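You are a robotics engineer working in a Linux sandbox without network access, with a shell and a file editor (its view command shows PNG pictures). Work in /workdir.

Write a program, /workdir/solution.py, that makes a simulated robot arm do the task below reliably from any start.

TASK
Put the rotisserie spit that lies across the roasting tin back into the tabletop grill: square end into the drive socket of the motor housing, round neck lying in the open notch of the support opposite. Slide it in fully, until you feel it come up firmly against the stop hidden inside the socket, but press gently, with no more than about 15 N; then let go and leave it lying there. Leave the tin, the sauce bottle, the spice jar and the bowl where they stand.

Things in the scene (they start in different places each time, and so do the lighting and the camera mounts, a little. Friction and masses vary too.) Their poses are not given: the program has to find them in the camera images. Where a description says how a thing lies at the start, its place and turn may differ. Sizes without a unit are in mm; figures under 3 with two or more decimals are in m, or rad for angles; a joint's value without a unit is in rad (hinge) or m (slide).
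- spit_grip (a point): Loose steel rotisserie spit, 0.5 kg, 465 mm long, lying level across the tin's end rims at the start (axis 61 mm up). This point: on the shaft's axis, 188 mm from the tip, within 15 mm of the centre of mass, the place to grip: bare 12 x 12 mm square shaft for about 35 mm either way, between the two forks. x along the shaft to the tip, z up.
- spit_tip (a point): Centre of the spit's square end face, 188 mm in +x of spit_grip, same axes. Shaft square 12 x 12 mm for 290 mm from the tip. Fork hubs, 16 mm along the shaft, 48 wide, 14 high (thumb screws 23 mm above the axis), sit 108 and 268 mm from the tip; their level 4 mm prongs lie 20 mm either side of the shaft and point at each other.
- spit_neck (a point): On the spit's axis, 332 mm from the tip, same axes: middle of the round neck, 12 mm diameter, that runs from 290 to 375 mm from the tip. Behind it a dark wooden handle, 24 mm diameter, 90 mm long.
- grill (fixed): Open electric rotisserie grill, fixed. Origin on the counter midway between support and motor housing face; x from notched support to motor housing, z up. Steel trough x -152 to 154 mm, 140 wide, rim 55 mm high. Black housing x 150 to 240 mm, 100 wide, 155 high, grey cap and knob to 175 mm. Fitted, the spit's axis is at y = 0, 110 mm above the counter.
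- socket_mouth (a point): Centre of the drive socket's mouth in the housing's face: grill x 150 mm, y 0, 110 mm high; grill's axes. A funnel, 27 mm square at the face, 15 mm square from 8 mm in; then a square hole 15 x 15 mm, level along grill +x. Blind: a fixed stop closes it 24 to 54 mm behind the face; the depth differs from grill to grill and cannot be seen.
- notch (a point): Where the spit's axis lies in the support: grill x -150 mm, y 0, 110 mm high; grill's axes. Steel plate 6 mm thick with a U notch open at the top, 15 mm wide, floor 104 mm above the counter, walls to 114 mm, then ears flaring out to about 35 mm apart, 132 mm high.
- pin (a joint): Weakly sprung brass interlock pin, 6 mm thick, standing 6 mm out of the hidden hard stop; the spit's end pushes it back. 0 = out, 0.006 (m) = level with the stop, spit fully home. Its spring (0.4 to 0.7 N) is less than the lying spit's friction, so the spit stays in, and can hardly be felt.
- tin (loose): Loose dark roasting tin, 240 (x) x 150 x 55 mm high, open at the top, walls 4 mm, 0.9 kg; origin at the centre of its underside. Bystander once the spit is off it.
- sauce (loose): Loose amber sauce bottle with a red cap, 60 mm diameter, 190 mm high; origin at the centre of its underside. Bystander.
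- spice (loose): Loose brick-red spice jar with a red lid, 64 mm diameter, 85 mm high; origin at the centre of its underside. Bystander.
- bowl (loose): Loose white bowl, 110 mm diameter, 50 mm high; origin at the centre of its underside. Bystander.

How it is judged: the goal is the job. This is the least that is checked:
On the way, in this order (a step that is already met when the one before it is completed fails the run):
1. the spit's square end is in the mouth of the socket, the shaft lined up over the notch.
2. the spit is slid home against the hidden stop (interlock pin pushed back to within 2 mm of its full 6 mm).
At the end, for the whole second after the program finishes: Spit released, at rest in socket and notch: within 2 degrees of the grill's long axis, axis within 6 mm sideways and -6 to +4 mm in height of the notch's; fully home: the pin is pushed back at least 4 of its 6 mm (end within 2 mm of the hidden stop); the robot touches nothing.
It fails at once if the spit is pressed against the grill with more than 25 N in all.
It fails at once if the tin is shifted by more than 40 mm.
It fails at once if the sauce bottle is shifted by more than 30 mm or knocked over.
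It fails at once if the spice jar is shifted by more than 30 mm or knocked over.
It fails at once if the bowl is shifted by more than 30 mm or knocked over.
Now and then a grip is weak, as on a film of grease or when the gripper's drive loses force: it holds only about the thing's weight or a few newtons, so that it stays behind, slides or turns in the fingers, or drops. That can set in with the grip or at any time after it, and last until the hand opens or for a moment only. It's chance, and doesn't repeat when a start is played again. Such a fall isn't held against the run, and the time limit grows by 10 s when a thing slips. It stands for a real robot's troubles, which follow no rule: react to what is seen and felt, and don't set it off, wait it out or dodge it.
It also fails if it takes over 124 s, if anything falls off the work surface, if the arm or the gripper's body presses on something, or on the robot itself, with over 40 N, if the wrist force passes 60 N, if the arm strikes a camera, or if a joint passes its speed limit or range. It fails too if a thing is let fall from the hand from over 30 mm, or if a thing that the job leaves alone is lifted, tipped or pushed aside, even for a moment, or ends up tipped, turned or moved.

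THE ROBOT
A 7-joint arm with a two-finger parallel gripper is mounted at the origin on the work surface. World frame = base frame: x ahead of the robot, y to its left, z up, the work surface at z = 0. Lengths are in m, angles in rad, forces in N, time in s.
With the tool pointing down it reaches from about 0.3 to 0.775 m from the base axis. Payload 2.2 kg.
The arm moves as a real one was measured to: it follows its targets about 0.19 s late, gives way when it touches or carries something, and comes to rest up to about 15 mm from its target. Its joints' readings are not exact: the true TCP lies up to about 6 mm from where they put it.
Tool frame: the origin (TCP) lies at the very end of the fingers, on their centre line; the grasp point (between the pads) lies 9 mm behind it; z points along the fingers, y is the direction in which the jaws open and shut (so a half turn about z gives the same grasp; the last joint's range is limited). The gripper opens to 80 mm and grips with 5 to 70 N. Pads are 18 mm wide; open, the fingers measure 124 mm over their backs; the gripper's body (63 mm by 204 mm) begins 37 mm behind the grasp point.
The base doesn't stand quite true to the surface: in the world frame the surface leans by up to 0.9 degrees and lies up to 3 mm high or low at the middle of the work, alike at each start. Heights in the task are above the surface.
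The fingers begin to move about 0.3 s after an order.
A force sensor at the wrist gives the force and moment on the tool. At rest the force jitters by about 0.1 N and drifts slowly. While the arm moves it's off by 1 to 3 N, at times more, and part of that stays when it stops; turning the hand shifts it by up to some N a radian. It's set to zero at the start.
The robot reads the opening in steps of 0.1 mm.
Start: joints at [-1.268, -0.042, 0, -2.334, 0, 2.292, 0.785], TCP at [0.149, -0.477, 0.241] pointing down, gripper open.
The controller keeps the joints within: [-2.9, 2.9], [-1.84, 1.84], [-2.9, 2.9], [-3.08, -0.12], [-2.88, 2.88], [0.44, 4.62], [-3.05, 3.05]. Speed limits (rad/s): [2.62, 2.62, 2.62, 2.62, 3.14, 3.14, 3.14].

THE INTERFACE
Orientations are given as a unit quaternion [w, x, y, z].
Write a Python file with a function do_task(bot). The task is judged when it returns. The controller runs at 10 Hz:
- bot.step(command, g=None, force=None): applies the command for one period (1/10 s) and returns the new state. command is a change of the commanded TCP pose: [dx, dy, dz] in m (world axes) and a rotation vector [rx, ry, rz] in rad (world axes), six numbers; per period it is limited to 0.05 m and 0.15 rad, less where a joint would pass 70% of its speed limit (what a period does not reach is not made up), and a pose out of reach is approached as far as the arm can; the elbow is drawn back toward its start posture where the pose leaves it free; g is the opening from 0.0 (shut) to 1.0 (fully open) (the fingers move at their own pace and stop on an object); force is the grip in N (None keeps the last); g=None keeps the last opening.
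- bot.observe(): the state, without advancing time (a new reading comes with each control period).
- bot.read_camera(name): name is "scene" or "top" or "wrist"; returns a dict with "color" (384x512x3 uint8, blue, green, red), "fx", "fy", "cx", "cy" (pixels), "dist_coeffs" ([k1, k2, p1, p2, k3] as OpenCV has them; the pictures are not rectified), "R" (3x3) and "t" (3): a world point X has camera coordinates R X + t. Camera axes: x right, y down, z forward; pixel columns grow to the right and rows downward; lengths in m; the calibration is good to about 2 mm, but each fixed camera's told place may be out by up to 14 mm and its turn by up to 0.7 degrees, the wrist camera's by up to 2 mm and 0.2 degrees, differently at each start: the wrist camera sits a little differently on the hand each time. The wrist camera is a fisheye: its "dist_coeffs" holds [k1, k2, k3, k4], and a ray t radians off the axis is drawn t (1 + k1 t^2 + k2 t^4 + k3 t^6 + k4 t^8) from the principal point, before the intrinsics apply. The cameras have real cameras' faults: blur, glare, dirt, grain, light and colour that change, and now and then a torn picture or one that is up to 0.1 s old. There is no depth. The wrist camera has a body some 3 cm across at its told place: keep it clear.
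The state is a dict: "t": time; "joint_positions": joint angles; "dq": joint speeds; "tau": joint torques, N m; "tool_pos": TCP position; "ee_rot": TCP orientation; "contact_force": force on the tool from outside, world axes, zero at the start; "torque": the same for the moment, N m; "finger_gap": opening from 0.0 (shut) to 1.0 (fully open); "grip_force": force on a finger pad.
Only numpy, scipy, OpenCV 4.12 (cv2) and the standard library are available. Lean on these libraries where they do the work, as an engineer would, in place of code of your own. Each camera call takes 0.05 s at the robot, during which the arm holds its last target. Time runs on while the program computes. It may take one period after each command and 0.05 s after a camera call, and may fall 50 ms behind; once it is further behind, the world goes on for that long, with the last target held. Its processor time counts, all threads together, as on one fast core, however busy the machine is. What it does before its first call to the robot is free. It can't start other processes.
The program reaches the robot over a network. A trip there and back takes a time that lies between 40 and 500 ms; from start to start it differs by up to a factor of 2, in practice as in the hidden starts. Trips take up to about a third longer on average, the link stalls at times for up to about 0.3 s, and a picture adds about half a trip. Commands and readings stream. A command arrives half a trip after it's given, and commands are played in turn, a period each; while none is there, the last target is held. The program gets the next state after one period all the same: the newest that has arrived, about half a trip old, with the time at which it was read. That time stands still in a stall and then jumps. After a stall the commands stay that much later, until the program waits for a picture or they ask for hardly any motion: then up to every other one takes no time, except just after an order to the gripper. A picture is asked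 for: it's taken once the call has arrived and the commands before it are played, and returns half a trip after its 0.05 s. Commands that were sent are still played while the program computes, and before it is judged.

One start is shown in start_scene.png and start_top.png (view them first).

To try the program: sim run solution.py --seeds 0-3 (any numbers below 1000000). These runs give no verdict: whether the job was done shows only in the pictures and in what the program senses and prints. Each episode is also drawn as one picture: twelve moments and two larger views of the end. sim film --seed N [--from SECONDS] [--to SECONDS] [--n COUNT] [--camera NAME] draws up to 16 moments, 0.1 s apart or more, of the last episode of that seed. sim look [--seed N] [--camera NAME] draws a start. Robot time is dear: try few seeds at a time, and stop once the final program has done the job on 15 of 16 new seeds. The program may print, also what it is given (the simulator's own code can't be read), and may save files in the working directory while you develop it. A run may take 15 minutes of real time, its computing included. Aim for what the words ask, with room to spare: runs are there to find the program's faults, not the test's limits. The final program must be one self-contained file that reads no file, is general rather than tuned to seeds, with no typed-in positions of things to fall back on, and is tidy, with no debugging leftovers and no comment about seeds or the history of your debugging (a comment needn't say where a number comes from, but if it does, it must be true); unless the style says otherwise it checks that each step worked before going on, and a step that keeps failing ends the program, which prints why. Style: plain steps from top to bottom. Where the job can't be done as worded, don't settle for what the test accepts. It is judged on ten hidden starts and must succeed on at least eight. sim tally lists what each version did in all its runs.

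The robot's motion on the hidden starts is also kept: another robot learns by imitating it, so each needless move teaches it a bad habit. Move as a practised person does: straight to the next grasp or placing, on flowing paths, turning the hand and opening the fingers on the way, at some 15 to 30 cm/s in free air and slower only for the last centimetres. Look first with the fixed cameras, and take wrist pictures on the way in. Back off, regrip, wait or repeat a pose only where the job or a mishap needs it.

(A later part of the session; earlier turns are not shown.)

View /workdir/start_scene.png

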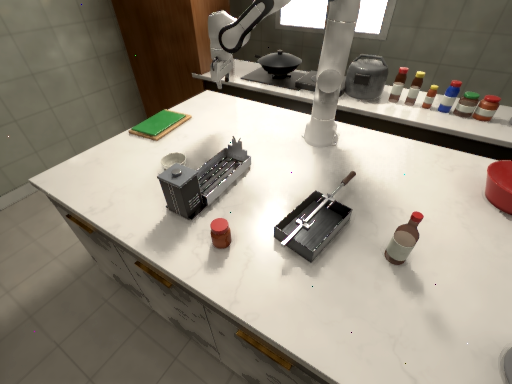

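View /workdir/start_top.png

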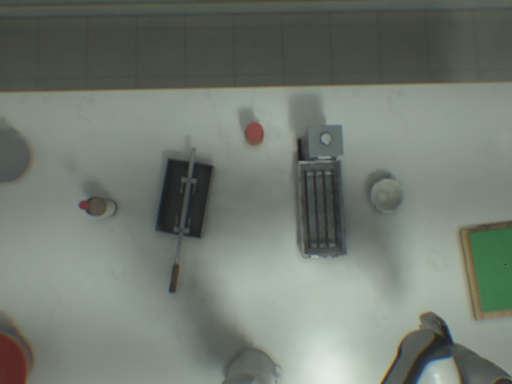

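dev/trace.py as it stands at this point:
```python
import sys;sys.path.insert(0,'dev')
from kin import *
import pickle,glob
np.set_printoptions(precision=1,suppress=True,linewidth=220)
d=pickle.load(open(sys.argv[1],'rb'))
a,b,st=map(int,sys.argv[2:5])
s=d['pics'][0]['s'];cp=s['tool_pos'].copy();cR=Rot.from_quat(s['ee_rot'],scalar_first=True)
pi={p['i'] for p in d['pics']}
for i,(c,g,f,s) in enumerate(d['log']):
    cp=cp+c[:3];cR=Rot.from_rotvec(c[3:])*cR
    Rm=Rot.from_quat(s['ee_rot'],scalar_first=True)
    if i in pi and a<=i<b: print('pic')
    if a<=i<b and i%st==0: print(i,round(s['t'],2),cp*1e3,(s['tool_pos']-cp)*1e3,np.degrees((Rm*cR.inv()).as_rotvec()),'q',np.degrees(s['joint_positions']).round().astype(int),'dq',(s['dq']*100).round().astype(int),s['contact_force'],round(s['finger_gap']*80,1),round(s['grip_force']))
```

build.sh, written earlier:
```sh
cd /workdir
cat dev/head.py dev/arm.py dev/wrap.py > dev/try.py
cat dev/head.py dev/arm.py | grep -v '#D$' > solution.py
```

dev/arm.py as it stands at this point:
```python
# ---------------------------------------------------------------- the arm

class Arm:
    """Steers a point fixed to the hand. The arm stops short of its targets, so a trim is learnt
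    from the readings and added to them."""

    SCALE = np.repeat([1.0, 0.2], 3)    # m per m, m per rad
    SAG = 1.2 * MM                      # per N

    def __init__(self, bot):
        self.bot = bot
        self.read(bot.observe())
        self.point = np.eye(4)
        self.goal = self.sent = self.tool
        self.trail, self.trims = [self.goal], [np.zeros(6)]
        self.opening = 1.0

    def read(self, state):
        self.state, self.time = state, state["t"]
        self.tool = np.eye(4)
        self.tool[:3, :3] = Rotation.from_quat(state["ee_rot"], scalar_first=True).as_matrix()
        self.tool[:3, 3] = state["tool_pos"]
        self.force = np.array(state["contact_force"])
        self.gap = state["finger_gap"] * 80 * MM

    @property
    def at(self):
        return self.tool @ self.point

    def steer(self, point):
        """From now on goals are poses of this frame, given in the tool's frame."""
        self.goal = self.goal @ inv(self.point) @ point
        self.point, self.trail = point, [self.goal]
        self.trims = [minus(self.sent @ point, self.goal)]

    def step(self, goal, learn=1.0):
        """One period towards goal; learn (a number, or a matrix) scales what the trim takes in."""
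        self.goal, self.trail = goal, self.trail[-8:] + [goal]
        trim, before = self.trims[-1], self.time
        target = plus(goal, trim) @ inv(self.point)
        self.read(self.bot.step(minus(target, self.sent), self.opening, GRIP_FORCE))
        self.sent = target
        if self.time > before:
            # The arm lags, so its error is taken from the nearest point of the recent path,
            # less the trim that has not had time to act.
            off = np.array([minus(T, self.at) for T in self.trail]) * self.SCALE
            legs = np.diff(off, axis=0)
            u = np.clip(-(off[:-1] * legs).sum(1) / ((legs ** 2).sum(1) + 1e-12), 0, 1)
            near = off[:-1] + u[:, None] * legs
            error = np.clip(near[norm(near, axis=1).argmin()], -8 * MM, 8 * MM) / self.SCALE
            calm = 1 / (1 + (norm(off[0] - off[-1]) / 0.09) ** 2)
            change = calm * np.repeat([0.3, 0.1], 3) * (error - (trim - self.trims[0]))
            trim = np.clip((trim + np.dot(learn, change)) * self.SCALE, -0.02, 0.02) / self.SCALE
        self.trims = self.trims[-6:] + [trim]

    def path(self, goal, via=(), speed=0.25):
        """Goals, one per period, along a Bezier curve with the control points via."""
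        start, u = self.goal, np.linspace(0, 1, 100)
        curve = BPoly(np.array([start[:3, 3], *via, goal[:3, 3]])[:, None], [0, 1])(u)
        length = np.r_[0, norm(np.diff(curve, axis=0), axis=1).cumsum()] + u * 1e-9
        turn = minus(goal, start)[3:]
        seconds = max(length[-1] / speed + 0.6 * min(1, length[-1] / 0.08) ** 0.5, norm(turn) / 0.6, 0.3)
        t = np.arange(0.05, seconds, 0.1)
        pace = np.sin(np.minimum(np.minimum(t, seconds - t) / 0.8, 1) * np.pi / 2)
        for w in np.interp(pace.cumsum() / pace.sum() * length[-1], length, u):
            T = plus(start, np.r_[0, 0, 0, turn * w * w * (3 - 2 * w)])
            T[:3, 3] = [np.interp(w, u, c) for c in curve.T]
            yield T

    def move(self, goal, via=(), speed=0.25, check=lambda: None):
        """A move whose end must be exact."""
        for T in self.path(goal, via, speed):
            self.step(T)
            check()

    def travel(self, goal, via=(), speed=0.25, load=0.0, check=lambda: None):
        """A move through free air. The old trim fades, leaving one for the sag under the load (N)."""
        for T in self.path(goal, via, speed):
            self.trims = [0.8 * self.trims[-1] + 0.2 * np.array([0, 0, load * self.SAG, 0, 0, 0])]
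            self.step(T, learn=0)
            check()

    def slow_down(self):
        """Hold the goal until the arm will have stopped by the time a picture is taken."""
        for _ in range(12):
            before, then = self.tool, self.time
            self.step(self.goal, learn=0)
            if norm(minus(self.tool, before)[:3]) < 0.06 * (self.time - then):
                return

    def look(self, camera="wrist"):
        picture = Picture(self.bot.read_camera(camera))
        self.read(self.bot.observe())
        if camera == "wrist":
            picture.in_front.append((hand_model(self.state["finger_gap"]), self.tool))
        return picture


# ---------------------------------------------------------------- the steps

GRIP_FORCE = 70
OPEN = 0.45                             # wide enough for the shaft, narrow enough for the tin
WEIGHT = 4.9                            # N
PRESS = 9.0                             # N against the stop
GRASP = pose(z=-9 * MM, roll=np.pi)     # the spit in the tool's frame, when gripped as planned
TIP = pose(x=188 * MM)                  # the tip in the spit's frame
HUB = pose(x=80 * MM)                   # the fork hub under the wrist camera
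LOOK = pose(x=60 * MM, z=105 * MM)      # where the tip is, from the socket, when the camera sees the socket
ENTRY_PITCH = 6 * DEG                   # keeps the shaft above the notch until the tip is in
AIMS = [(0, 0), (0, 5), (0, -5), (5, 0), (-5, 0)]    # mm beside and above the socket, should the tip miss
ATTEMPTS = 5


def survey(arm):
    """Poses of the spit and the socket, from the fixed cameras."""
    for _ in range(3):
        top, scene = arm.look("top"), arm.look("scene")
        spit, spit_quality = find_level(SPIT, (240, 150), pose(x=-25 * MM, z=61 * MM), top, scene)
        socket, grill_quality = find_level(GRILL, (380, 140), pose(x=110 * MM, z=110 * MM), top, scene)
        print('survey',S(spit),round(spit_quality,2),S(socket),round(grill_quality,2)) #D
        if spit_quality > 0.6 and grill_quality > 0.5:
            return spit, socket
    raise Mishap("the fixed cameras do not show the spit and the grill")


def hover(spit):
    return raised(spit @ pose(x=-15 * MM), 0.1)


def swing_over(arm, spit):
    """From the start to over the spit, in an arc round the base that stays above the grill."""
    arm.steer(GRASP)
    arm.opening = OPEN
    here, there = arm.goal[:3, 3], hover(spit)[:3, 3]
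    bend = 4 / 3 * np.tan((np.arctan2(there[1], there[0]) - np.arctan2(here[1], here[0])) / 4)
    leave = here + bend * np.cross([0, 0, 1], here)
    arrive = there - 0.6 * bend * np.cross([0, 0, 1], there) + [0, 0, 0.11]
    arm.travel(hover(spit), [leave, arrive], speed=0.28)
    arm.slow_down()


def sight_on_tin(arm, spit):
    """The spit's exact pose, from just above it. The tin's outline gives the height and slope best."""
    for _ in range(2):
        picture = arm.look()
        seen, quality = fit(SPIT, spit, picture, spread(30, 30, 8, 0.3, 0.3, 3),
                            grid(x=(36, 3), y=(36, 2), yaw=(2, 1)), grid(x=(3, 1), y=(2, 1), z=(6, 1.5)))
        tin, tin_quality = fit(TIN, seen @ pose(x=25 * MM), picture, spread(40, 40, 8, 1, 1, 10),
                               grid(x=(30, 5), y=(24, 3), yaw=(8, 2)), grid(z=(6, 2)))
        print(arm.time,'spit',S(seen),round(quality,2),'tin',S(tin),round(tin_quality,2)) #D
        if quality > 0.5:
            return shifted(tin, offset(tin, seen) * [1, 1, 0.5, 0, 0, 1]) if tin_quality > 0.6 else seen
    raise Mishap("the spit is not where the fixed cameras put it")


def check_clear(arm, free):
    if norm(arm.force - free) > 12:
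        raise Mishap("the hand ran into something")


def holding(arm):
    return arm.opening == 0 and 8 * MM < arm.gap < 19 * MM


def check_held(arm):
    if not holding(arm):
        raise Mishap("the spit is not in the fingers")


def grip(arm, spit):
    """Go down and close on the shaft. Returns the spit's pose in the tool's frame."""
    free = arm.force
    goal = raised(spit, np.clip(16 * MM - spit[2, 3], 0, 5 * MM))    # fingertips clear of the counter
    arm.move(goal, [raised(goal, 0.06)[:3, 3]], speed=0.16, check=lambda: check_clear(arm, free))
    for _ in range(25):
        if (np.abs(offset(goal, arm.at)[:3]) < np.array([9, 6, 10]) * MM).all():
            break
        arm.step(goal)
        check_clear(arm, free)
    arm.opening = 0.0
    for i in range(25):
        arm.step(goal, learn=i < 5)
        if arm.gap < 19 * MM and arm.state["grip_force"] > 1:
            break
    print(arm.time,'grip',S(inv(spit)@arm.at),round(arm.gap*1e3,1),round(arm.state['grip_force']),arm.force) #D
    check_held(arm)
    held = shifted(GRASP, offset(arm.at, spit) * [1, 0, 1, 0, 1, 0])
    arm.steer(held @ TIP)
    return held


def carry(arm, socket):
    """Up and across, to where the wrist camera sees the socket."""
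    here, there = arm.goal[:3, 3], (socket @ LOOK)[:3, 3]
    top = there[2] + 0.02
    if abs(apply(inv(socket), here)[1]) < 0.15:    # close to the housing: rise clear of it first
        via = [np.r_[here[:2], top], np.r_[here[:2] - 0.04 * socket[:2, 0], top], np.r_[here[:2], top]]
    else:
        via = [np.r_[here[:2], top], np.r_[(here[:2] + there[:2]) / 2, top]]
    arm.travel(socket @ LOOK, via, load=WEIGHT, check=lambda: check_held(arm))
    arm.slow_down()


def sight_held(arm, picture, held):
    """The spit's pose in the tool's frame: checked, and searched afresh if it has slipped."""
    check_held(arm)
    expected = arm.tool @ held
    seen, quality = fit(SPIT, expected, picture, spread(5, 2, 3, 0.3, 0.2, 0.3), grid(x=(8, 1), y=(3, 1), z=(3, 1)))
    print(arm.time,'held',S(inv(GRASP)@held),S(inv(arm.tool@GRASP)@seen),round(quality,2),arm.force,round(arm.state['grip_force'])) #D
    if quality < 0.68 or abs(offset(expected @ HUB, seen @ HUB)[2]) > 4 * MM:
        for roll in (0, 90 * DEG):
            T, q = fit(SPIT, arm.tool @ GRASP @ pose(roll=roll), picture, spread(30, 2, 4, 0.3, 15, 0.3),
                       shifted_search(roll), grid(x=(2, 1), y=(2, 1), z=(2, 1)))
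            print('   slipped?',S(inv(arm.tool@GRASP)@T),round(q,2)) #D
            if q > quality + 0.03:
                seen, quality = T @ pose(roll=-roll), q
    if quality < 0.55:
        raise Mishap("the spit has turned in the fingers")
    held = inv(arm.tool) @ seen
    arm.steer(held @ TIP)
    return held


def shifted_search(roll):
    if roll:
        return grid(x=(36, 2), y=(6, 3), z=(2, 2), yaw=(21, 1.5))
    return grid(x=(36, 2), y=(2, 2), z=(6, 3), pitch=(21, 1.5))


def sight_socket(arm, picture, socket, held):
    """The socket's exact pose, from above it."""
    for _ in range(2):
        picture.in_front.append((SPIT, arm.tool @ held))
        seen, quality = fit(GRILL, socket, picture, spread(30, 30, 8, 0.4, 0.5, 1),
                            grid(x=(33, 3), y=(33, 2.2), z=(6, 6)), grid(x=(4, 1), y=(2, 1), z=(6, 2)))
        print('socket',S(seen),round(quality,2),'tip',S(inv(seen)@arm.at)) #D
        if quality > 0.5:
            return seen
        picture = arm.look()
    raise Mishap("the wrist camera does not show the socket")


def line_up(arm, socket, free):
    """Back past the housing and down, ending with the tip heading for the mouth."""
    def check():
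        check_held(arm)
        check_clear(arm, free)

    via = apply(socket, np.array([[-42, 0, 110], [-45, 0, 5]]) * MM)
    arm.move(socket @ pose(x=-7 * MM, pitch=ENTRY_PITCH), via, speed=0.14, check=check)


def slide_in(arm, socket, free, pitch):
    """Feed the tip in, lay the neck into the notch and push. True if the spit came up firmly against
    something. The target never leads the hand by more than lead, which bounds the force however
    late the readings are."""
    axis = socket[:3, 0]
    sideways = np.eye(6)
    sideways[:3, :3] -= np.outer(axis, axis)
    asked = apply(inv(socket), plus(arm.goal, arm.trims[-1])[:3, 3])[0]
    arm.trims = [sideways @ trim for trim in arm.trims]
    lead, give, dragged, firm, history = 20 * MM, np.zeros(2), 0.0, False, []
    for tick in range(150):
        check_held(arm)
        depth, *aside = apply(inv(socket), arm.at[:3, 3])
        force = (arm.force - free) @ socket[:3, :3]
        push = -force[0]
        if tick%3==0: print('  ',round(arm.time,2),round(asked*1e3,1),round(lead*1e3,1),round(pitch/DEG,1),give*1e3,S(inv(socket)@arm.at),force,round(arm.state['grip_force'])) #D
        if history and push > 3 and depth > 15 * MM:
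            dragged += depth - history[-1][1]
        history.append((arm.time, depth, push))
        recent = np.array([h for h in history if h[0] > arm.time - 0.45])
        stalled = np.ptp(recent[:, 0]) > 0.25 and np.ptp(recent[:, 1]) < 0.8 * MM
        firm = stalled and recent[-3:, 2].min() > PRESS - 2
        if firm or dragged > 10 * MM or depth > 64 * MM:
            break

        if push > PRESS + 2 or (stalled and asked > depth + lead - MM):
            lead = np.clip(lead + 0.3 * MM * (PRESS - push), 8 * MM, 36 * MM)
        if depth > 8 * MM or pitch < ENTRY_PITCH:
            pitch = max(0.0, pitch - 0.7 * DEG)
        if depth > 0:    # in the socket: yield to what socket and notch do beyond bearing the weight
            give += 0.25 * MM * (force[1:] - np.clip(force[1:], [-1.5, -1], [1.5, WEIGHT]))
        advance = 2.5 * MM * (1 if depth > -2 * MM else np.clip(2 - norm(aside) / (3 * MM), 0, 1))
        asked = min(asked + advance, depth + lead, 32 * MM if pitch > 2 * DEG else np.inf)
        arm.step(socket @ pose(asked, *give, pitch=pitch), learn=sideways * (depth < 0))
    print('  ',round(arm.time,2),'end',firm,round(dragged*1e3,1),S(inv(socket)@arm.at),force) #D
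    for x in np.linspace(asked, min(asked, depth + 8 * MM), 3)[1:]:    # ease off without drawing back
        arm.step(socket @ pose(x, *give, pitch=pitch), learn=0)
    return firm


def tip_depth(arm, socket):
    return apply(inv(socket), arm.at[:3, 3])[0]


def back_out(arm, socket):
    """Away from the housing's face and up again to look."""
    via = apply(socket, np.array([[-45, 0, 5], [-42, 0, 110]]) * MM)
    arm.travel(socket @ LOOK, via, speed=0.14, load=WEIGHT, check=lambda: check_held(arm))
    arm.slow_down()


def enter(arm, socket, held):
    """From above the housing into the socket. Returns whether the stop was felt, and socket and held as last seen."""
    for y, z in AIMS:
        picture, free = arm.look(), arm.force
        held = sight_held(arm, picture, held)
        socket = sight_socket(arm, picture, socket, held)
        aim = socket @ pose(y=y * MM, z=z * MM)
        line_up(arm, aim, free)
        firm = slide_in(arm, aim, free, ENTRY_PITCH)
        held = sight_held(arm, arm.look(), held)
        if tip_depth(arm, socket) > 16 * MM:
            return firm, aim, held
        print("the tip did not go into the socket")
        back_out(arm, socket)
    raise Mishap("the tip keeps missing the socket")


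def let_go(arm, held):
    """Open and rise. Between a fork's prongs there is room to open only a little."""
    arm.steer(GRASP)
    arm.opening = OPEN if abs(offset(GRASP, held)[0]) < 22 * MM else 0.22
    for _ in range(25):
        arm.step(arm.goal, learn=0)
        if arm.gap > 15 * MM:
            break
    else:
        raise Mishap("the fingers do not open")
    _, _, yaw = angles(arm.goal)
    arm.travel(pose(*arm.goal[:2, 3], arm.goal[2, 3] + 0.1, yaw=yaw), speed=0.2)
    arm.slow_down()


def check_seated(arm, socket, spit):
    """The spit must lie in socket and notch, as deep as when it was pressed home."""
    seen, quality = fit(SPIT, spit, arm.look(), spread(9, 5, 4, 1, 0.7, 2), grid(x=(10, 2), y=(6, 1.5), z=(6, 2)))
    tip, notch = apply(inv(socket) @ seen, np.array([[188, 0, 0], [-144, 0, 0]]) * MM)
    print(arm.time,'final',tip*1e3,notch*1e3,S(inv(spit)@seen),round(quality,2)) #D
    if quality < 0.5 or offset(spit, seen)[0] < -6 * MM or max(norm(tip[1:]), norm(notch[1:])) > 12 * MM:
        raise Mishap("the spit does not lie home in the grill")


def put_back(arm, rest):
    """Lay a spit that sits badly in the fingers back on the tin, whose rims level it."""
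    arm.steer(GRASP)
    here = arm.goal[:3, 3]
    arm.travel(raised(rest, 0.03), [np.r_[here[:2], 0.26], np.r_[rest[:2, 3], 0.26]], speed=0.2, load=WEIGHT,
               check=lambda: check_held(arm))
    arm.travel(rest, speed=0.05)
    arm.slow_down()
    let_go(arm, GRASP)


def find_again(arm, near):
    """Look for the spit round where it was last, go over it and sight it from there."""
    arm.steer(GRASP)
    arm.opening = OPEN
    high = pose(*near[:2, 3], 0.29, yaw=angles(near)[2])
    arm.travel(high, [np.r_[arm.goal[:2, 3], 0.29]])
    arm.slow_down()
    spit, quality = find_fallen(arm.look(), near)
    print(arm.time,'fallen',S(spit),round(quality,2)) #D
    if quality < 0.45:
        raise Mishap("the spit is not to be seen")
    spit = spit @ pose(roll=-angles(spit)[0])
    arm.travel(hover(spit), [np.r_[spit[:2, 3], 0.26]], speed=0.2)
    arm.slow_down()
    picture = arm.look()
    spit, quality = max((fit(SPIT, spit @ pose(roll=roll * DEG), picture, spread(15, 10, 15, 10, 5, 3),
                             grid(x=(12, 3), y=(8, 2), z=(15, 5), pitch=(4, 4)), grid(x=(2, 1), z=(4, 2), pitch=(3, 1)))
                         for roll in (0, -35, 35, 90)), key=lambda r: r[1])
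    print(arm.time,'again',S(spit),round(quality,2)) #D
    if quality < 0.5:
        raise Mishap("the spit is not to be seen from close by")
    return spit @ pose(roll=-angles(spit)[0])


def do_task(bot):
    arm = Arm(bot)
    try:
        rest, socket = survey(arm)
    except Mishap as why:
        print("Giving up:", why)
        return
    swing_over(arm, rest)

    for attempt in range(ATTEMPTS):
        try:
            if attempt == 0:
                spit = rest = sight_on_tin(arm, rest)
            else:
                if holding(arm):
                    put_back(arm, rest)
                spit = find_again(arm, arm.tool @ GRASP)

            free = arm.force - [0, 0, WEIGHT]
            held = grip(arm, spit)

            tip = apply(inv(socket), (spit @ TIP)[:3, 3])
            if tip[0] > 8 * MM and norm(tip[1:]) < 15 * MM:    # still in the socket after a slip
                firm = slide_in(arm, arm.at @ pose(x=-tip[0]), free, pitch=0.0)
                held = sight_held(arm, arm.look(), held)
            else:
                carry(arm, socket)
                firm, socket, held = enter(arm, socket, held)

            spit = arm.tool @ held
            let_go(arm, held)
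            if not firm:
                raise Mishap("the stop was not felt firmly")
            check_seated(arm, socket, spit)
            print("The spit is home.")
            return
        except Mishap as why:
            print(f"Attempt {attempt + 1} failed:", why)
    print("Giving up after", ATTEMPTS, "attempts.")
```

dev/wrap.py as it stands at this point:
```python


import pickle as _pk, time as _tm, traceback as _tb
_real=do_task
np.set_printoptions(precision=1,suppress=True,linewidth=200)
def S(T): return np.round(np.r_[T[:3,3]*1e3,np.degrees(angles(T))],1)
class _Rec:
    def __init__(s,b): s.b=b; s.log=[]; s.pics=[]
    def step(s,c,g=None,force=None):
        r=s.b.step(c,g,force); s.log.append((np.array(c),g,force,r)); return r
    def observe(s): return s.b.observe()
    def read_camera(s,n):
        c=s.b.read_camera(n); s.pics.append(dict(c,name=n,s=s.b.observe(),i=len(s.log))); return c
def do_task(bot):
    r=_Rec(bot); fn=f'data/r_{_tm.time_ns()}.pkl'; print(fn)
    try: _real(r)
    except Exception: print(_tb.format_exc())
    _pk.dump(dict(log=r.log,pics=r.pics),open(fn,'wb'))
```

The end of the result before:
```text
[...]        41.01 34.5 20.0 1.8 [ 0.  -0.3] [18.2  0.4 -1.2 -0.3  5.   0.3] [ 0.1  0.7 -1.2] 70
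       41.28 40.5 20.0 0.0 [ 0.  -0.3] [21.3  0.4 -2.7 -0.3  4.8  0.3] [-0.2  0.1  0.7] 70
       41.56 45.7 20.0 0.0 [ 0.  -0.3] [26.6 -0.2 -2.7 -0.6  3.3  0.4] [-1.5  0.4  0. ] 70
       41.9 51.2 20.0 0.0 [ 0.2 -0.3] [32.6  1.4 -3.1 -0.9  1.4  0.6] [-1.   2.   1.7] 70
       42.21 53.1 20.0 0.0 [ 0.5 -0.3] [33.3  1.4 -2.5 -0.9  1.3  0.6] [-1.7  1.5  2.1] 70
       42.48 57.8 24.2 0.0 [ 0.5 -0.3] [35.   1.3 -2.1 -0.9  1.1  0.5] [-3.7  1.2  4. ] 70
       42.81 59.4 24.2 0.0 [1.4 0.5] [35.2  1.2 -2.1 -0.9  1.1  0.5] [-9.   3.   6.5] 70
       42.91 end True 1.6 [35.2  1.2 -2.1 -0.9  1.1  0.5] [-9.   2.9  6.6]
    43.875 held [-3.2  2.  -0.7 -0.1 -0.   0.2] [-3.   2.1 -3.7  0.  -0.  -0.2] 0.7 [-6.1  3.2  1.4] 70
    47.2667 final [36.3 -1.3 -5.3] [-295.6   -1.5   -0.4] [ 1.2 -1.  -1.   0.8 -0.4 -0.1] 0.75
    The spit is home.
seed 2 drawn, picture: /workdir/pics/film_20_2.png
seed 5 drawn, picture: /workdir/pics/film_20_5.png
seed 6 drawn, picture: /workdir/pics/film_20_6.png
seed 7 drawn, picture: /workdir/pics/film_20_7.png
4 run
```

```bash
cd /workdir; python3 dev/trace.py data/r_1799216922446635995.pkl 62 88 1 | cut -c1-70,150-; python3 dev/trace.py data/r_1799216922446635995.pkl 140 175 1 | cut -c1-70,150-; sim film --seed 7 --from 9.5 --to 24 --n 12 --camera wrist
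```

```text
62 9.03 [561.5 217.7  52.7] [-11.4  -4.1   0.3] [ 0.1  1.5 -0.7] q [  .1 0
63 9.14 [561.5 217.6  52.1] [-10.1  -3.9   1.4] [ 0.   1.3 -0.7] q [  .1 0
64 9.26 [561.3 217.5  51.4] [-8.6 -3.9  2.8] [-0.1  1.2 -0.7] q [  13 0
65 9.37 [561.  217.4  50.7] [-7.4 -4.   3.9] [-0.3  1.  -0.7] q [  14 0
66 9.46 [560.7 217.4  50.1] [-6.6 -4.2  4.6] [-0.4  1.  -0.7] q [  14 0
67 9.56 [560.7 217.4  50.1] [-6.2 -4.6  4.7] [-0.6  0.9 -0.6] q [  14 0
68 9.65 [560.7 217.4  50.1] [-6.  -4.9  4.6] [-0.7  0.8 -0.6] q [  15 0
69 9.75 [560.7 217.4  50.1] [-5.8 -5.1  4.5] [-0.7  0.8 -0.5] q [  15 0
70 9.84 [560.7 217.4  50.1] [-5.7 -5.2  4.3] [-0.8  0.7 -0.5] q [  15 0
71 9.95 [560.7 217.4  50.1] [-5.2 -6.   4.1] [-0.8  0.7 -0.5] q [  15 70
72 10.06 [559.1 216.3  53.8] [-3.7 -4.9  0.4] [-0.7  0.6 -0.4] q [  16 70
73 10.17 [557.9 215.4  61.9] [-2.3 -3.9 -7.8] [-0.7  0.4 -0.3] q [  16 36
74 10.26 [556.9 213.9  74.4] [ -1.3  -2.4 -20.3] [-0.6  0.3 -0.2] q [ 1.7 29
75 10.36 [556.  211.3  90.5] [ -0.4   0.2 -36.5] [-0.6  0.2  0.1] q [ 1.7 29
76 10.46 [555.2 206.5 109.4] [  0.5   5.  -55.4] [-0.6  0.2  0.5] q [ 1.7 29
77 10.57 [554.5 198.5 129.3] [  1.2  13.  -75.4] [-0.6  0.1  1.3] q [ 1.7 29
78 10.66 [553.8 187.  148.5] [  1.9  24.5 -94.5] [-0.6  0.   2.3] q [ 1.7 29
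79 10.76 [553.3 172.4 165.3] [   2.6   39.1 -111.1] [-0.5 -0.1  3.5] q] 11.7 29
80 10.85 [552.9 155.8 179.1] [   3.5   55.9 -123.6] [-0.5 -0.2  4.9] q] 11.7 29
81 10.95 [552.7 137.8 190.2] [   5.5   74.  -128.3] [-0.3 -0.6  6.1] q.5 -5.5] 11.7 29
82 11.06 [552.7 118.8 199. ] [   8.    91.6 -121.9] [-0.4 -0.8  7.2] q.5 -1.6] 5.9 0
83 11.15 [552.6 118.8 200.2] [  11.    88.1 -103.2] [-0.5 -1.   6.7] q.1 -2.7] 0.8 0
84 11.27 [552.5 118.9 206.3] [ 13.   78.6 -80.7] [-0.6 -1.2  5.7] q [  2.4] 0.4 0
85 11.36 [552.5 120.  216.7] [ 12.8  66.4 -70.4] [-0.7 -1.2  4.5] q [  0.6] 0.4 0
86 11.37 [552.7 123.3 230.8] [ 12.5  62.  -82.9] [-0.8 -1.3  3.7] q [ -1.1] 0.4 0
87 11.37 [553.4 130.6 247.2] [ 11.9  54.7 -99.2] [-0.8 -1.4  2.5] q [ -1.1] 0.4 0
140 19.73 [559.2 215.2  57.5] [-11.9  -7.6   0.5] [-0.6  1.   0.7] q [
141 19.82 [559.2 215.3  57.2] [-10.8  -7.3   1.6] [-0.6  0.9  0.7] q [
142 19.88 [559.2 215.2  56.7] [-10.1  -7.1   2.5] [-0.5  0.9  0.7] q [
143 20.02 [559.2 215.2  56.3] [-8.9 -6.6  3.8] [-0.5  0.8  0.7] q [  1
144 20.11 [559.1 215.2  55.7] [-8.1 -6.3  4.6] [-0.5  0.7  0.7] q [  11 0
145 20.22 [559.1 215.2  55.7] [-7.2 -6.1  4.5] [-0.5  0.6  0.7] q [  11 0
146 20.32 [559.1 215.2  55.7] [-6.6 -5.9  4.3] [-0.5  0.6  0.7] q [  1
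147 20.38 [559.1 215.2  55.7] [-6.4 -5.9  4.2] [-0.5  0.6  0.7] q [  1
148 20.52 [559.1 215.2  55.7] [-6.3 -5.9  3.7] [-0.5  0.6  0.7] q [  1
149 20.61 [559.1 215.2  55.7] [-6.1 -6.3  3.5] [-0.5  0.6  0.6] q [  15 52
150 20.73 [557.7 213.9  59.5] [-4.6 -5.1 -0.3] [-0.4  0.5  0.5] q [  1
151 20.82 [556.5 212.7  67.8] [-3.5 -3.9 -8.6] [-0.3  0.4  0.4] q [  1
152 20.93 [555.6 211.2  80.3] [ -2.5  -2.3 -21.2] [-0.2  0.3  0.4] q [
153 21.01 [554.8 208.4  96.5] [ -1.7   0.5 -37.3] [-0.1  0.3  0.6] q [
154 21.09 [554.  203.5 115.2] [ -1.    5.4 -56. ] [-0.1  0.3  1. ] q [
155 21.17 [553.3 195.5 135. ] [ -0.3  13.4 -75.8] [-0.1  0.3  1.7] q [
156 21.32 [552.7 183.9 153.8] [  0.4  24.9 -94.6] [-0.   0.3  2.7] q [
157 21.4 [552.2 169.3 170.3] [   1.    39.6 -111. ] [-0.   0.4  3.9] q12
158 21.52 [551.9 152.7 183.6] [   2.8   56.4 -121.3] [0.1 0.2 5.2] q [ -2. ] 11.8 12
159 21.62 [551.7 134.6 194.2] [   4.8   74.3 -123.1] [ 0.1 -0.   6.6] 1.6 -4.4] 11.5 12
160 21.67 [551.7 115.7 202.4] [   5.6   92.8 -125.6] [ 0.  -0.   7.9] 0.6 -0.7] 5.9 0
161 21.82 [551.6 115.6 203.7] [ 10.2  86.2 -95.6] [-0.3 -0.3  7.2] q [  0.2] 0.4 0
162 21.92 [551.5 115.8 209.7] [ 12.   78.9 -80.8] [-0.4 -0.5  6.5] q [ -0.5] 0.4 0
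163 22.0 [551.5 117.  220.2] [ 12.3  68.6 -73.4] [-0.6 -0.5  5.3] q [  1.5] 0.4 0
164 22.12 [551.7 120.6 234.2] [ 11.6  47.8 -66.3] [-0.7 -0.6  3. ] q [  0.6] 0.4 0
165 22.2 [552.2 128.6 250.2] [ 10.4  24.9 -70.5] [-0.9 -0.5  0.2] q [  2.5] 0.4 0
166 22.27 [553.1 142.9 264.9] [  9.   -2.2 -77.6] [-1.  -0.4 -2.8] q [ -0.1] 0.4 0
167 22.41 [554.3 160.6 274.4] [  6.6 -43.6 -76.2] [-1.  -0.3 -6.1] q [  0.7] 0.4 0
168 22.51 [555.5 177.4 279.1] [  4.1 -66.5 -76.9] [-1.  -0.2 -7.5] q [0.4 0
169 22.62 [556.4 191.4 280.9] [  1.5 -80.1 -73.7] [-1.  -0.  -7.9] q [ -0.2] 7.4 0
170 22.7 [557.  201.5 281.4] [ -0.4 -89.  -68.8] [-1.   0.1 -7.9] q [ -1.7] 14.4 0
171 22.82 [557.4 207.3 281.5] [ -1.8 -89.8 -54.7] [-0.8  0.1 -7. ] q [  0.3] 25.9 0
172 22.92 [557.5 208.5 281.4] [ -1.7 -81.9 -38.3] [-0.6 -0.1 -5.7] q [.9] 34.3 0
173 23.0 [557.5 208.5 281.4] [ -1.6 -70.2 -24.8] [-0.4 -0.4 -4.4] q [ -0.6] 35.7 0
174 23.12 [557.5 208.5 281.4] [ -2.  -49.7 -10.7] [-0.2 -0.8 -2.4] q [ -0.5] 35.9 0
picture: /workdir/pics/part_0_7.png
```

```bash
cd /workdir; python3 - <<'E'
s=open('dev/arm.py').read()
def rep(a,b):
    global s
    assert s.count(a)==1,(a,s.count(a)); s=s.replace(a,b)
rep('''            calm = 1 / (1 + (norm(off[0] - off[-1]) / 0.09) ** 2)
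            change = calm * np.repeat''','''            change = np.repeat''')
rep('''speed=0.25, check=lambda: None):
        """A move whose end must be exact."""
        for T in self.path(goal, via, speed):
            self.step(T)''','''speed=0.15, learn=1.0, check=lambda: None):
        """A move whose end must be exact."""
        for T in self.path(goal, via, speed):
            self.step(T, learn)''')
a=s.index("    arm.opening = 0.0\n");b=s.index("    held = shifted(GRASP, offset(arm.at, spit)")
s=s[:a]+'''    for _ in range(3):
        if close(arm):
            break
        print("The grip is weak; gripping again.")
        release(arm, 0.25)
    print(arm.time,'grip',S(inv(spit)@arm.at),round(arm.gap*1e3,1),round(arm.state['grip_force']),arm.force) #D
    check_held(arm)
'''+s[b:]
rep('''def grip(arm''','''def close(arm):
    """Shut the fingers. True if they have stopped with their full force."""
    arm.opening, pressing = 0.0, 0
    for tick in range(30):
        before = arm.time
        arm.step(arm.goal, learn=tick < 5)
        pressing += arm.time > before and arm.gap < 19 * MM and arm.state["grip_force"] > 1
        if pressing == 3 or arm.gap < 8 * MM:
            break
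    return arm.state["grip_force"] > 0.8 * GRIP_FORCE or not holding(arm)


def release(arm, opening):
    arm.opening = opening
    for _ in range(30):
        arm.step(arm.goal, learn=0)
        if arm.gap > 15 * MM:
            return
    raise Mishap("the fingers do not open")


def grip(arm''')
rep('''    arm.opening = OPEN if abs(offset(GRASP, held)[0]) < 22 * MM else 0.22
    for _ in range(25):
        arm.step(arm.goal, learn=0)
        if arm.gap > 15 * MM:
            break
    else:
        raise Mishap("the fingers do not open")
''','''    release(arm, OPEN if abs(offset(GRASP, held)[0]) < 22 * MM else 0.22)
''')
rep('''def line_up(''','''def sideways(socket):
    """The matrix that removes from a trim its part along the socket's axis."""
    M = np.eye(6)
    M[:3, :3] -= np.outer(socket[:3, 0], socket[:3, 0])
    return M


def line_up(''')
rep("pose(x=-7 * MM, pitch=ENTRY_PITCH), via, speed=0.14, check=check)","pose(x=-4 * MM, pitch=ENTRY_PITCH), via, learn=sideways(socket), check=check)")
rep('''    axis = socket[:3, 0]
    sideways = np.eye(6)
    sideways[:3, :3] -= np.outer(axis, axis)
''','')
rep("[sideways @ trim","[sideways(socket) @ trim")
rep("learn=sideways * (depth < 0)","learn=sideways(socket) * (depth < 0)")
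rep("20 * MM, np.zeros(2)","23 * MM, np.zeros(2)")
rep("firm = stalled and recent[-3:, 2].min() > PRESS - 2","firm = stalled and recent[-3:, 2].min() > PRESS - 2 and pitch in (0, ENTRY_PITCH)")
rep('''        if depth > 8 * MM or pitch < ENTRY_PITCH:
            pitch = max(0.0, pitch - 0.7 * DEG)''','''        if depth > 5 * MM or pitch < ENTRY_PITCH:
            pitch = max(0.0, pitch - 0.9 * DEG)''')
rep("advance = 2.5 * MM * (1 if depth > -2 * MM else np.clip(2 - norm(aside) / (3 * MM), 0, 1))","advance = 3 * MM * (1 if depth > -2 * MM or asked < 0 else np.clip(2 - norm(aside) / (3 * MM), 0, 1))")
rep("32 * MM if pitch","35 * MM if pitch")
rep('''    via = apply(socket, np.array([[-45, 0, 5], [-42, 0, 110]]) * MM)
    arm.travel''','''    arm.move(socket @ pose(x=-12 * MM, pitch=ENTRY_PITCH + 2 * DEG), speed=0.05, learn=0)
    via = apply(socket, np.array([[-40, 0, 15], [-42, 0, 110]]) * MM)
    arm.travel''')
open('dev/arm.py','w').write(s)
s=open('dev/wrap.py').read()
s=s.replace('''        r=s.b.step(c,g,force);''','''        if g==0: s.n+=1
        if FAULT and s.n:
            kind,a,b=FAULT
            if kind=='drop' and s.n>=a and s.k<4: g=.4; s.k+=1
            if kind=='weak' and s.k==0:
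                if s.n>=a:
                    if g==0: force=5
                    else: s.k=1
        r=s.b.step(c,g,force);''').replace("s.pics=[]","s.pics=[]; s.n=0; s.k=0")
open('dev/wrap.py','w').write(s+"FAULT=None\n")
E
cat > dev/fault.sh <<'E'
# usage: fault.sh kind a seed
cd /workdir; (cat dev/try.py; echo "FAULT=('$1',$2,0)") > dev/f_$1_$2.py; sim run dev/f_$1_$2.py --seeds $3
E
mv data/r_* data/v2; sh dev/build.sh; sim run dev/try.py --seeds 8-9; sh dev/fault.sh drop 29 10 | grep -v '^       '; sh dev/fault.sh drop 42 11 | grep -v '^       '
```

```text
seed 8: ran (25.2 s, 1.14 s of it while the program computed)
  peaks (forces smoothed over 0.04 s; joint_speed as a share of its limit): {'wrist_N': 13.45, 'joint_speed': 0.2}
  printed:
    data/r_1799217061039311405.pkl
    survey [ 524.7 -284.8   61.     0.    -0.   -18.2] 0.85 [696.1 269.1 110.    0.    0.    6.8] 0.72
    5.6583 spit [ 527.9 -280.1   61.2   -0.    -0.   -16.8] 0.82 tin [ 550.7 -279.7   57.2   -0.4   -0.5  -15.9] 0.83
    8.8833 grip [ 2.6 -0.9  3.1 -0.3  0.2 -0.3] 11.4 70 [-0.2  0.9  4.3]
    13.7833 held [-2.6  0.  -3.1  0.  -0.2 -0. ] [-4.3  1.6 -1.8  0.1 -0.2 -0.2] 0.78 [ 1.2  0.8 -4.8] 70
    socket [700.6 279.1 111.7   0.5  -0.7   7.2] 0.76 tip [ 48.4 -11.7  98.1  -0.6   0.5  -0.4]
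       15.59 -3.9 23.0 6.0 [0. 0.] [-31.8  -1.2  44.7  -1.1   5.4  -0.1] [-1.4  0.5 -0.5] 70
       15.88 -10.6 23.0 6.0 [0. 0.] [-31.4  -9.1  18.   -1.    6.3  -0.8] [ 0.5 -1.7 -0.3] 70
       16.18 -2.4 23.0 6.0 [0. 0.] [-16.9 -10.7   3.6  -0.7   6.5  -1. ] [ 0.9 -0.3 -0.7] 70
       16.49 0.6 23.0 6.0 [0. 0.] [-17.3  -4.3   2.   -0.5   6.4  -0.8] [-0.2  0.5 -0.6] 70
       16.79 5.3 23.0 6.0 [0. 0.] [-13.4  -2.5   6.   -0.3   5.9  -0.7] [-0.3  0.   0.5] 70
       17.09 5.3 23.0 6.0 [0. 0.] [-9.  -2.   4.5 -0.2  5.9 -0.5] [-0.2  0.2  0.4] 70
       17.39 11.2 23.0 6.0 [0. 0.] [-5.3 -1.   3.4 -0.1  5.8 -0.4] [ 0.5 -0.1 -0.3] 70
       17.6 18.7 23.0 6.0 [0. 0.] [-4.3 -0.9  1.7 -0.1  5.9 -0.3] [-0.6 -0.6 -0.2] 70
       17.97 20.9 23.0 6.0 [0. 0.] [-0.2  0.4  0.6  0.   5.7 -0.2] [ 0.2 -0.9 -0.2] 70
       18.29 28.1 23.0 5.1 [0. 0.] [ 9.   0.5  3.8  0.2  5.1 -0.2] [ 0.5 -0.5  1. ] 70
       18.59 34.8 23.0 2.4 [0. 0.] [13.4  0.5  3.4  0.3  4.9 -0.2] [-0.2 -0.4  0.8] 70
       18.89 40.0 23.0 0.0 [0. 0.] [18.9  0.   2.9  0.3  4.7 -0.2] [-0.2 -0.2  1. ] 70
       19.18 46.5 23.0 0.0 [0. 0.] [26.3  0.9  2.1  0.6  3.  -0.2] [-1.9 -1.2  1.4] 70
       19.49 49.8 23.0 0.0 [-1.1  0.1] [26.9  0.9 -0.3  0.7  1.8 -0.2] [-10.5  -3.2   9.8] 70
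       19.68 end True 0.5 [26.9  0.9 -0.2  0.6  1.7 -0.2] [-10.7  -2.8  10.1]
    20.6083 held [-4.3  1.6 -1.8  0.1 -0.2 -0.2] [-5.1  1.6 -4.   0.1 -0.2  0.1] 0.76 [-4.9 -2.2  2.4] 70
    23.6917 final [27.   1.8 -1.9] [-304.8    1.2    6.5] [ 1.1  0.  -0.6  0.7  0.2 -0.1] 0.78
    The spit is home.
seed 9: ran (27.72 s, 1.04 s of it while the program computed)
  peaks (forces smoothed over 0.04 s; joint_speed as a share of its limit): {'wrist_N': 16.12, 'joint_speed': 0.2}
  printed:
    data/r_1799217061039191823.pkl
    survey [554.  245.7  61.    0.   -0.    7.7] 0.86 [ 703.4 -155.   110.    -0.    -0.     5.2] 0.73
    7.5417 spit [557.4 239.3  67.2   0.1  -0.    8.4] 0.82 tin [579.5 243.5  63.7   0.7  -0.8  10.7] 0.86
    10.7167 grip [ 2.9  0.6  3.2  0.1  0.2 -0.1] 11.4 70 [-2.3 -0.5  4.1]
    14.8417 held [-2.9  0.  -3.2  0.  -0.2 -0. ] [-5.2  0.7 -4.   0.  -0.2  0.1] 0.75 [-0.7  0.1 -6. ] 70
    socket [ 705.3 -164.9  109.6    0.2   -0.5    6.7] 0.71 tip [51.8  9.8 96.2 -0.9  0.8 -1.7]
       16.71 -3.9 23.0 6.0 [0. 0.] [-32.5   0.7  45.2   1.3   5.2  -1.2] [-0.   0.2 -0. ] 70
       17.01 -10.0 23.0 6.0 [0. 0.] [-29.9   9.3  17.2   1.3   6.3  -0.1] [-0.1 -0.4 -1.2] 70
       17.29 -1.0 23.0 6.0 [0. 0.] [-15.7  11.1   5.6   1.1   6.3   0.7] [ 1.1 -0.8 -0.5] 70
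       17.62 2.0 23.0 6.0 [0. 0.] [-15.7   5.7   4.    0.8   6.3   0.7] [0.3 0.1 0. ] 70
       17.92 2.1 23.0 6.0 [0. 0.] [-13.8   3.6   5.7   0.6   6.    0.7] [-0.5  0.   0.1] 70
       18.21 2.1 23.0 6.0 [0. 0.] [-8.   3.3  3.4  0.4  5.9  0.8] [-0.1  0.3  0.3] 70
       18.5 9.0 23.0 6.0 [0. 0.] [-7.5  1.8  1.4  0.3  6.   0.7] [ 0.1  0.3 -0.1] 70
       18.82 18.0 25.8 6.0 [0. 0.] [-7.5  0.8  0.4  0.2  6.   0.5] [-0.   0.4  0.4] 70
       19.1 26.7 33.9 6.0 [0. 0.] [-5.1 -0.3 -0.6  0.1  5.9  0.4] [-0.3  0.1  0.1] 70
       19.42 34.8 33.9 6.0 [0. 0.] [ 5.1 -0.3  1.5 -0.1  5.4  0.3] [0.4 1.1 0.6] 70
       19.7 35.0 33.9 3.3 [0. 0.] [14.1 -0.1  1.1 -0.3  5.   0.3] [ 0.3  0.9 -0.4] 70
       20.02 41.0 33.9 0.6 [0. 0.] [23.4 -0.2  1.2 -0.4  4.7  0.4] [ 0.4  0.7 -0.9] 70
       20.31 50.0 33.9 0.0 [0. 0.] [26.8 -0.3 -1.1 -0.5  4.5  0.4] [-0.3  0.8  0.4] 70
       20.62 59.0 33.9 0.0 [0.1 0. ] [32.2 -0.7 -2.1 -1.1  2.4  0.5] [0.4 1.7 0.4] 70
       20.86 68.0 33.9 0.0 [0.3 0. ] [37.5 -0.1 -2.3 -1.2  1.   0.3] [0.1 1.7 1.1] 70
       21.23 75.0 33.9 0.0 [0.3 0. ] [43.6  0.4 -1.6 -1.2  0.5  0.5] [-1.1  1.6 -0.4] 70
       21.49 78.9 33.9 0.0 [1.1 0. ] [45.1  0.4 -1.7 -1.2  0.5  0.5] [-7.9  3.   4.2] 70
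       21.71 end True 1.6 [45.2  0.4 -3.1 -1.   0.9  0.5] [-11.5   3.7   4.9]
    22.7833 held [-5.2  0.7 -4.   0.  -0.2  0.1] [-4.2  1.8 -5.   0.2 -0.2 -0. ] 0.7 [-6.9  2.6  0.3] 70
    26.1667 final [45.8 -0.4 -5.5] [-286.1   -2.3    1.1] [ 0.  -1.4 -0.7  1.  -0.3  0.1] 0.77
    The spit is home.
seed 8 drawn, picture: /workdir/pics/film_22_8.png
seed 9 drawn, picture: /workdir/pics/film_22_9.png
2 run
seed 10: ran (51.08 s, 4.53 s of it while the program computed)
  peaks (forces smoothed over 0.04 s; joint_speed as a share of its limit): {'wrist_N': 50.62, 'joint_speed': 0.26}
  printed:
    data/r_1799217091608769020.pkl
    survey [ 505.4 -272.3   61.    -0.    -0.    11.6] 0.84 [698.4 171.4 110.    0.   -0.   -8.5] 0.78
    5.8583 spit [ 512.6 -283.    61.5    0.     0.2   12.4] 0.85 tin [ 531.9 -286.6   55.4    0.3   -0.5   12.4] 0.87
    9.1083 grip [ 1.6 -2.   2.9 -0.1  0.2  0.1] 11.4 70 [-1.6  0.1  5.1]
    Attempt 1 failed: the spit is not in the fingers
    14.3833 fallen [593.3 147.6  32.9  19.4  -4.8  -9. ] 0.62
    18.2 again [590.5 151.   42.3  81.6  -2.3  -5.4] 0.6
    21.225 grip [ 2.1 -0.7  1.6 -0.4 -0.1 -0.1] 2.3 0 [-0.  -1.1  0. ]
    Attempt 2 failed: the spit is not in the fingers
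    24.3083 fallen [538.9 144.8  35.4   2.9  -9.5  -8.5] 0.61
    28.15 again [550.5 143.2  32.4  93.3  -8.7  -8.1] 0.69
    Attempt 3 failed: the hand ran into something
    33.025 fallen [602.4 195.1  35.    6.1 -10.6  -9.7] 0.64
    36.7167 again [600.8 196.6  30.6   7.   -4.8  -7.9] 0.61
    39.8417 grip [ 2.1  1.   1.4 -0.5 -0.3 -0.1] 1.4 0 [-0.2 -0.4 -0.5]
    Attempt 4 failed: the spit is not in the fingers
    42.9167 fallen [605.5 194.8  60.8  -8.5  -5.5  -7.7] 0.66
    46.3167 again [600.8 204.8  65.   94.   -3.1  -6.8] 0.63
    49.2833 grip [ 2.4  0.6  2.3 -0.5 -0.3 -0.1] 8.0 0 [-0.1 -1.1  0.2]
    Attempt 5 failed: the spit is not in the fingers
    Giving up after 5 attempts.
seed 10 drawn, picture: /workdir/pics/film_23_10.png
1 run
seed 11: ran (65.96 s, 3.94 s of it while the program computed)
  peaks (forces smoothed over 0.04 s; joint_speed as a share of its limit): {'wrist_N': 11.55, 'joint_speed': 0.42}
  printed:
    data/r_1799217153079437229.pkl
    survey [ 495.3 -263.1   61.     0.    -0.    -5.1] 0.83 [632.3 214.8 110.    0.   -0.   -9.6] 0.69
    5.75 spit [ 513.4 -264.3   61.6    0.1    0.1   -4.5] 0.79 tin [ 533.6 -263.3   56.1    0.4   -0.7   -5.4] 0.84
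    9.0583 grip [ 1.9 -1.3  3.2 -0.3  0.3 -0. ] 11.4 70 [-1.5  0.5  4.3]
    Attempt 1 failed: the spit is not in the fingers
    15.8417 fallen [493.3 245.6 128.3   3.  -14.  -12.3] 0.74
    19.1583 again [493.8 247.6 123.3  10.3 -16.1 -12.5] 0.74
    22.4167 grip [ 0.6  0.   0.6 -0.3 -0.5  0. ] 0.7 0 [ 0.5  0.5 -0.2]
    Attempt 2 failed: the spit is not in the fingers
    25.2417 fallen [496.5 252.5 106.4  -0.7  -5.8  -9.6] 0.66
    28.3417 again [501.3 240.4 111.7  97.   -2.5 -10.3] 0.7
    31.3167 grip [ 3.   0.2  1.4 -0.4 -0.5 -0.2] 7.1 0 [ 0.  -0.2  0.3]
    Attempt 3 failed: the spit is not in the fingers
    34.175 fallen [491.  247.6 129.1   2.9 -14.9 -12.5] 0.74
    37.2667 again [489.3 249.7 126.9  11.4 -12.5 -12.1] 0.79
    40.7 grip [ 2.2  0.2  0.7 -0.2 -0.5  0.3] 10.6 70 [-0.5 -0.4  1. ]
    43.5 held [-2.2  0.  -0.7  0.   0.5  0. ] [-2.5  1.3  6.2  0.1  0.5 -0.1] 0.71 [ 0.1 -0.5 -4.6] 70
    socket [652.9 221.9 108.4   0.4   0.  -10.1] 0.77 tip [ 37.1 -14.6 109.5  -1.2  -0.6   0.1]
    49.5417 held [-2.5  1.3  6.2  0.1  0.5 -0.1] [-2.3  2.2  9.   0.1  0.4 -0. ] 0.72 [-4.4  0.6 -2.9] 70
    the tip did not go into the socket
    53.4667 held [-2.3  2.2  9.   0.1  0.4 -0. ] [-2.4  1.3  6.6  0.2  0.5 -0.1] 0.69 [-0.  -0.1 -4.1] 70
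    socket [651.6 221.  111.3   0.6  -0.5 -10.3] 0.74 tip [55.3 -4.7 93.6  0.1  0.8 -0.8]
    60.6667 held [-2.4  1.3  6.6  0.2  0.5 -0.1] [-3.6 -0.  10.   0.4  0.5  0. ] 0.76 [-4.7 -1.5 -1.7] 70
    64.4167 final [30.1  2.3 -7.7] [-301.7    0.4    2.5] [ 1.3  0.2 -2.6  0.8  0.   0. ] 0.74
    The spit is home.
seed 11 drawn, picture: /workdir/pics/film_24_11.png
1 run
```

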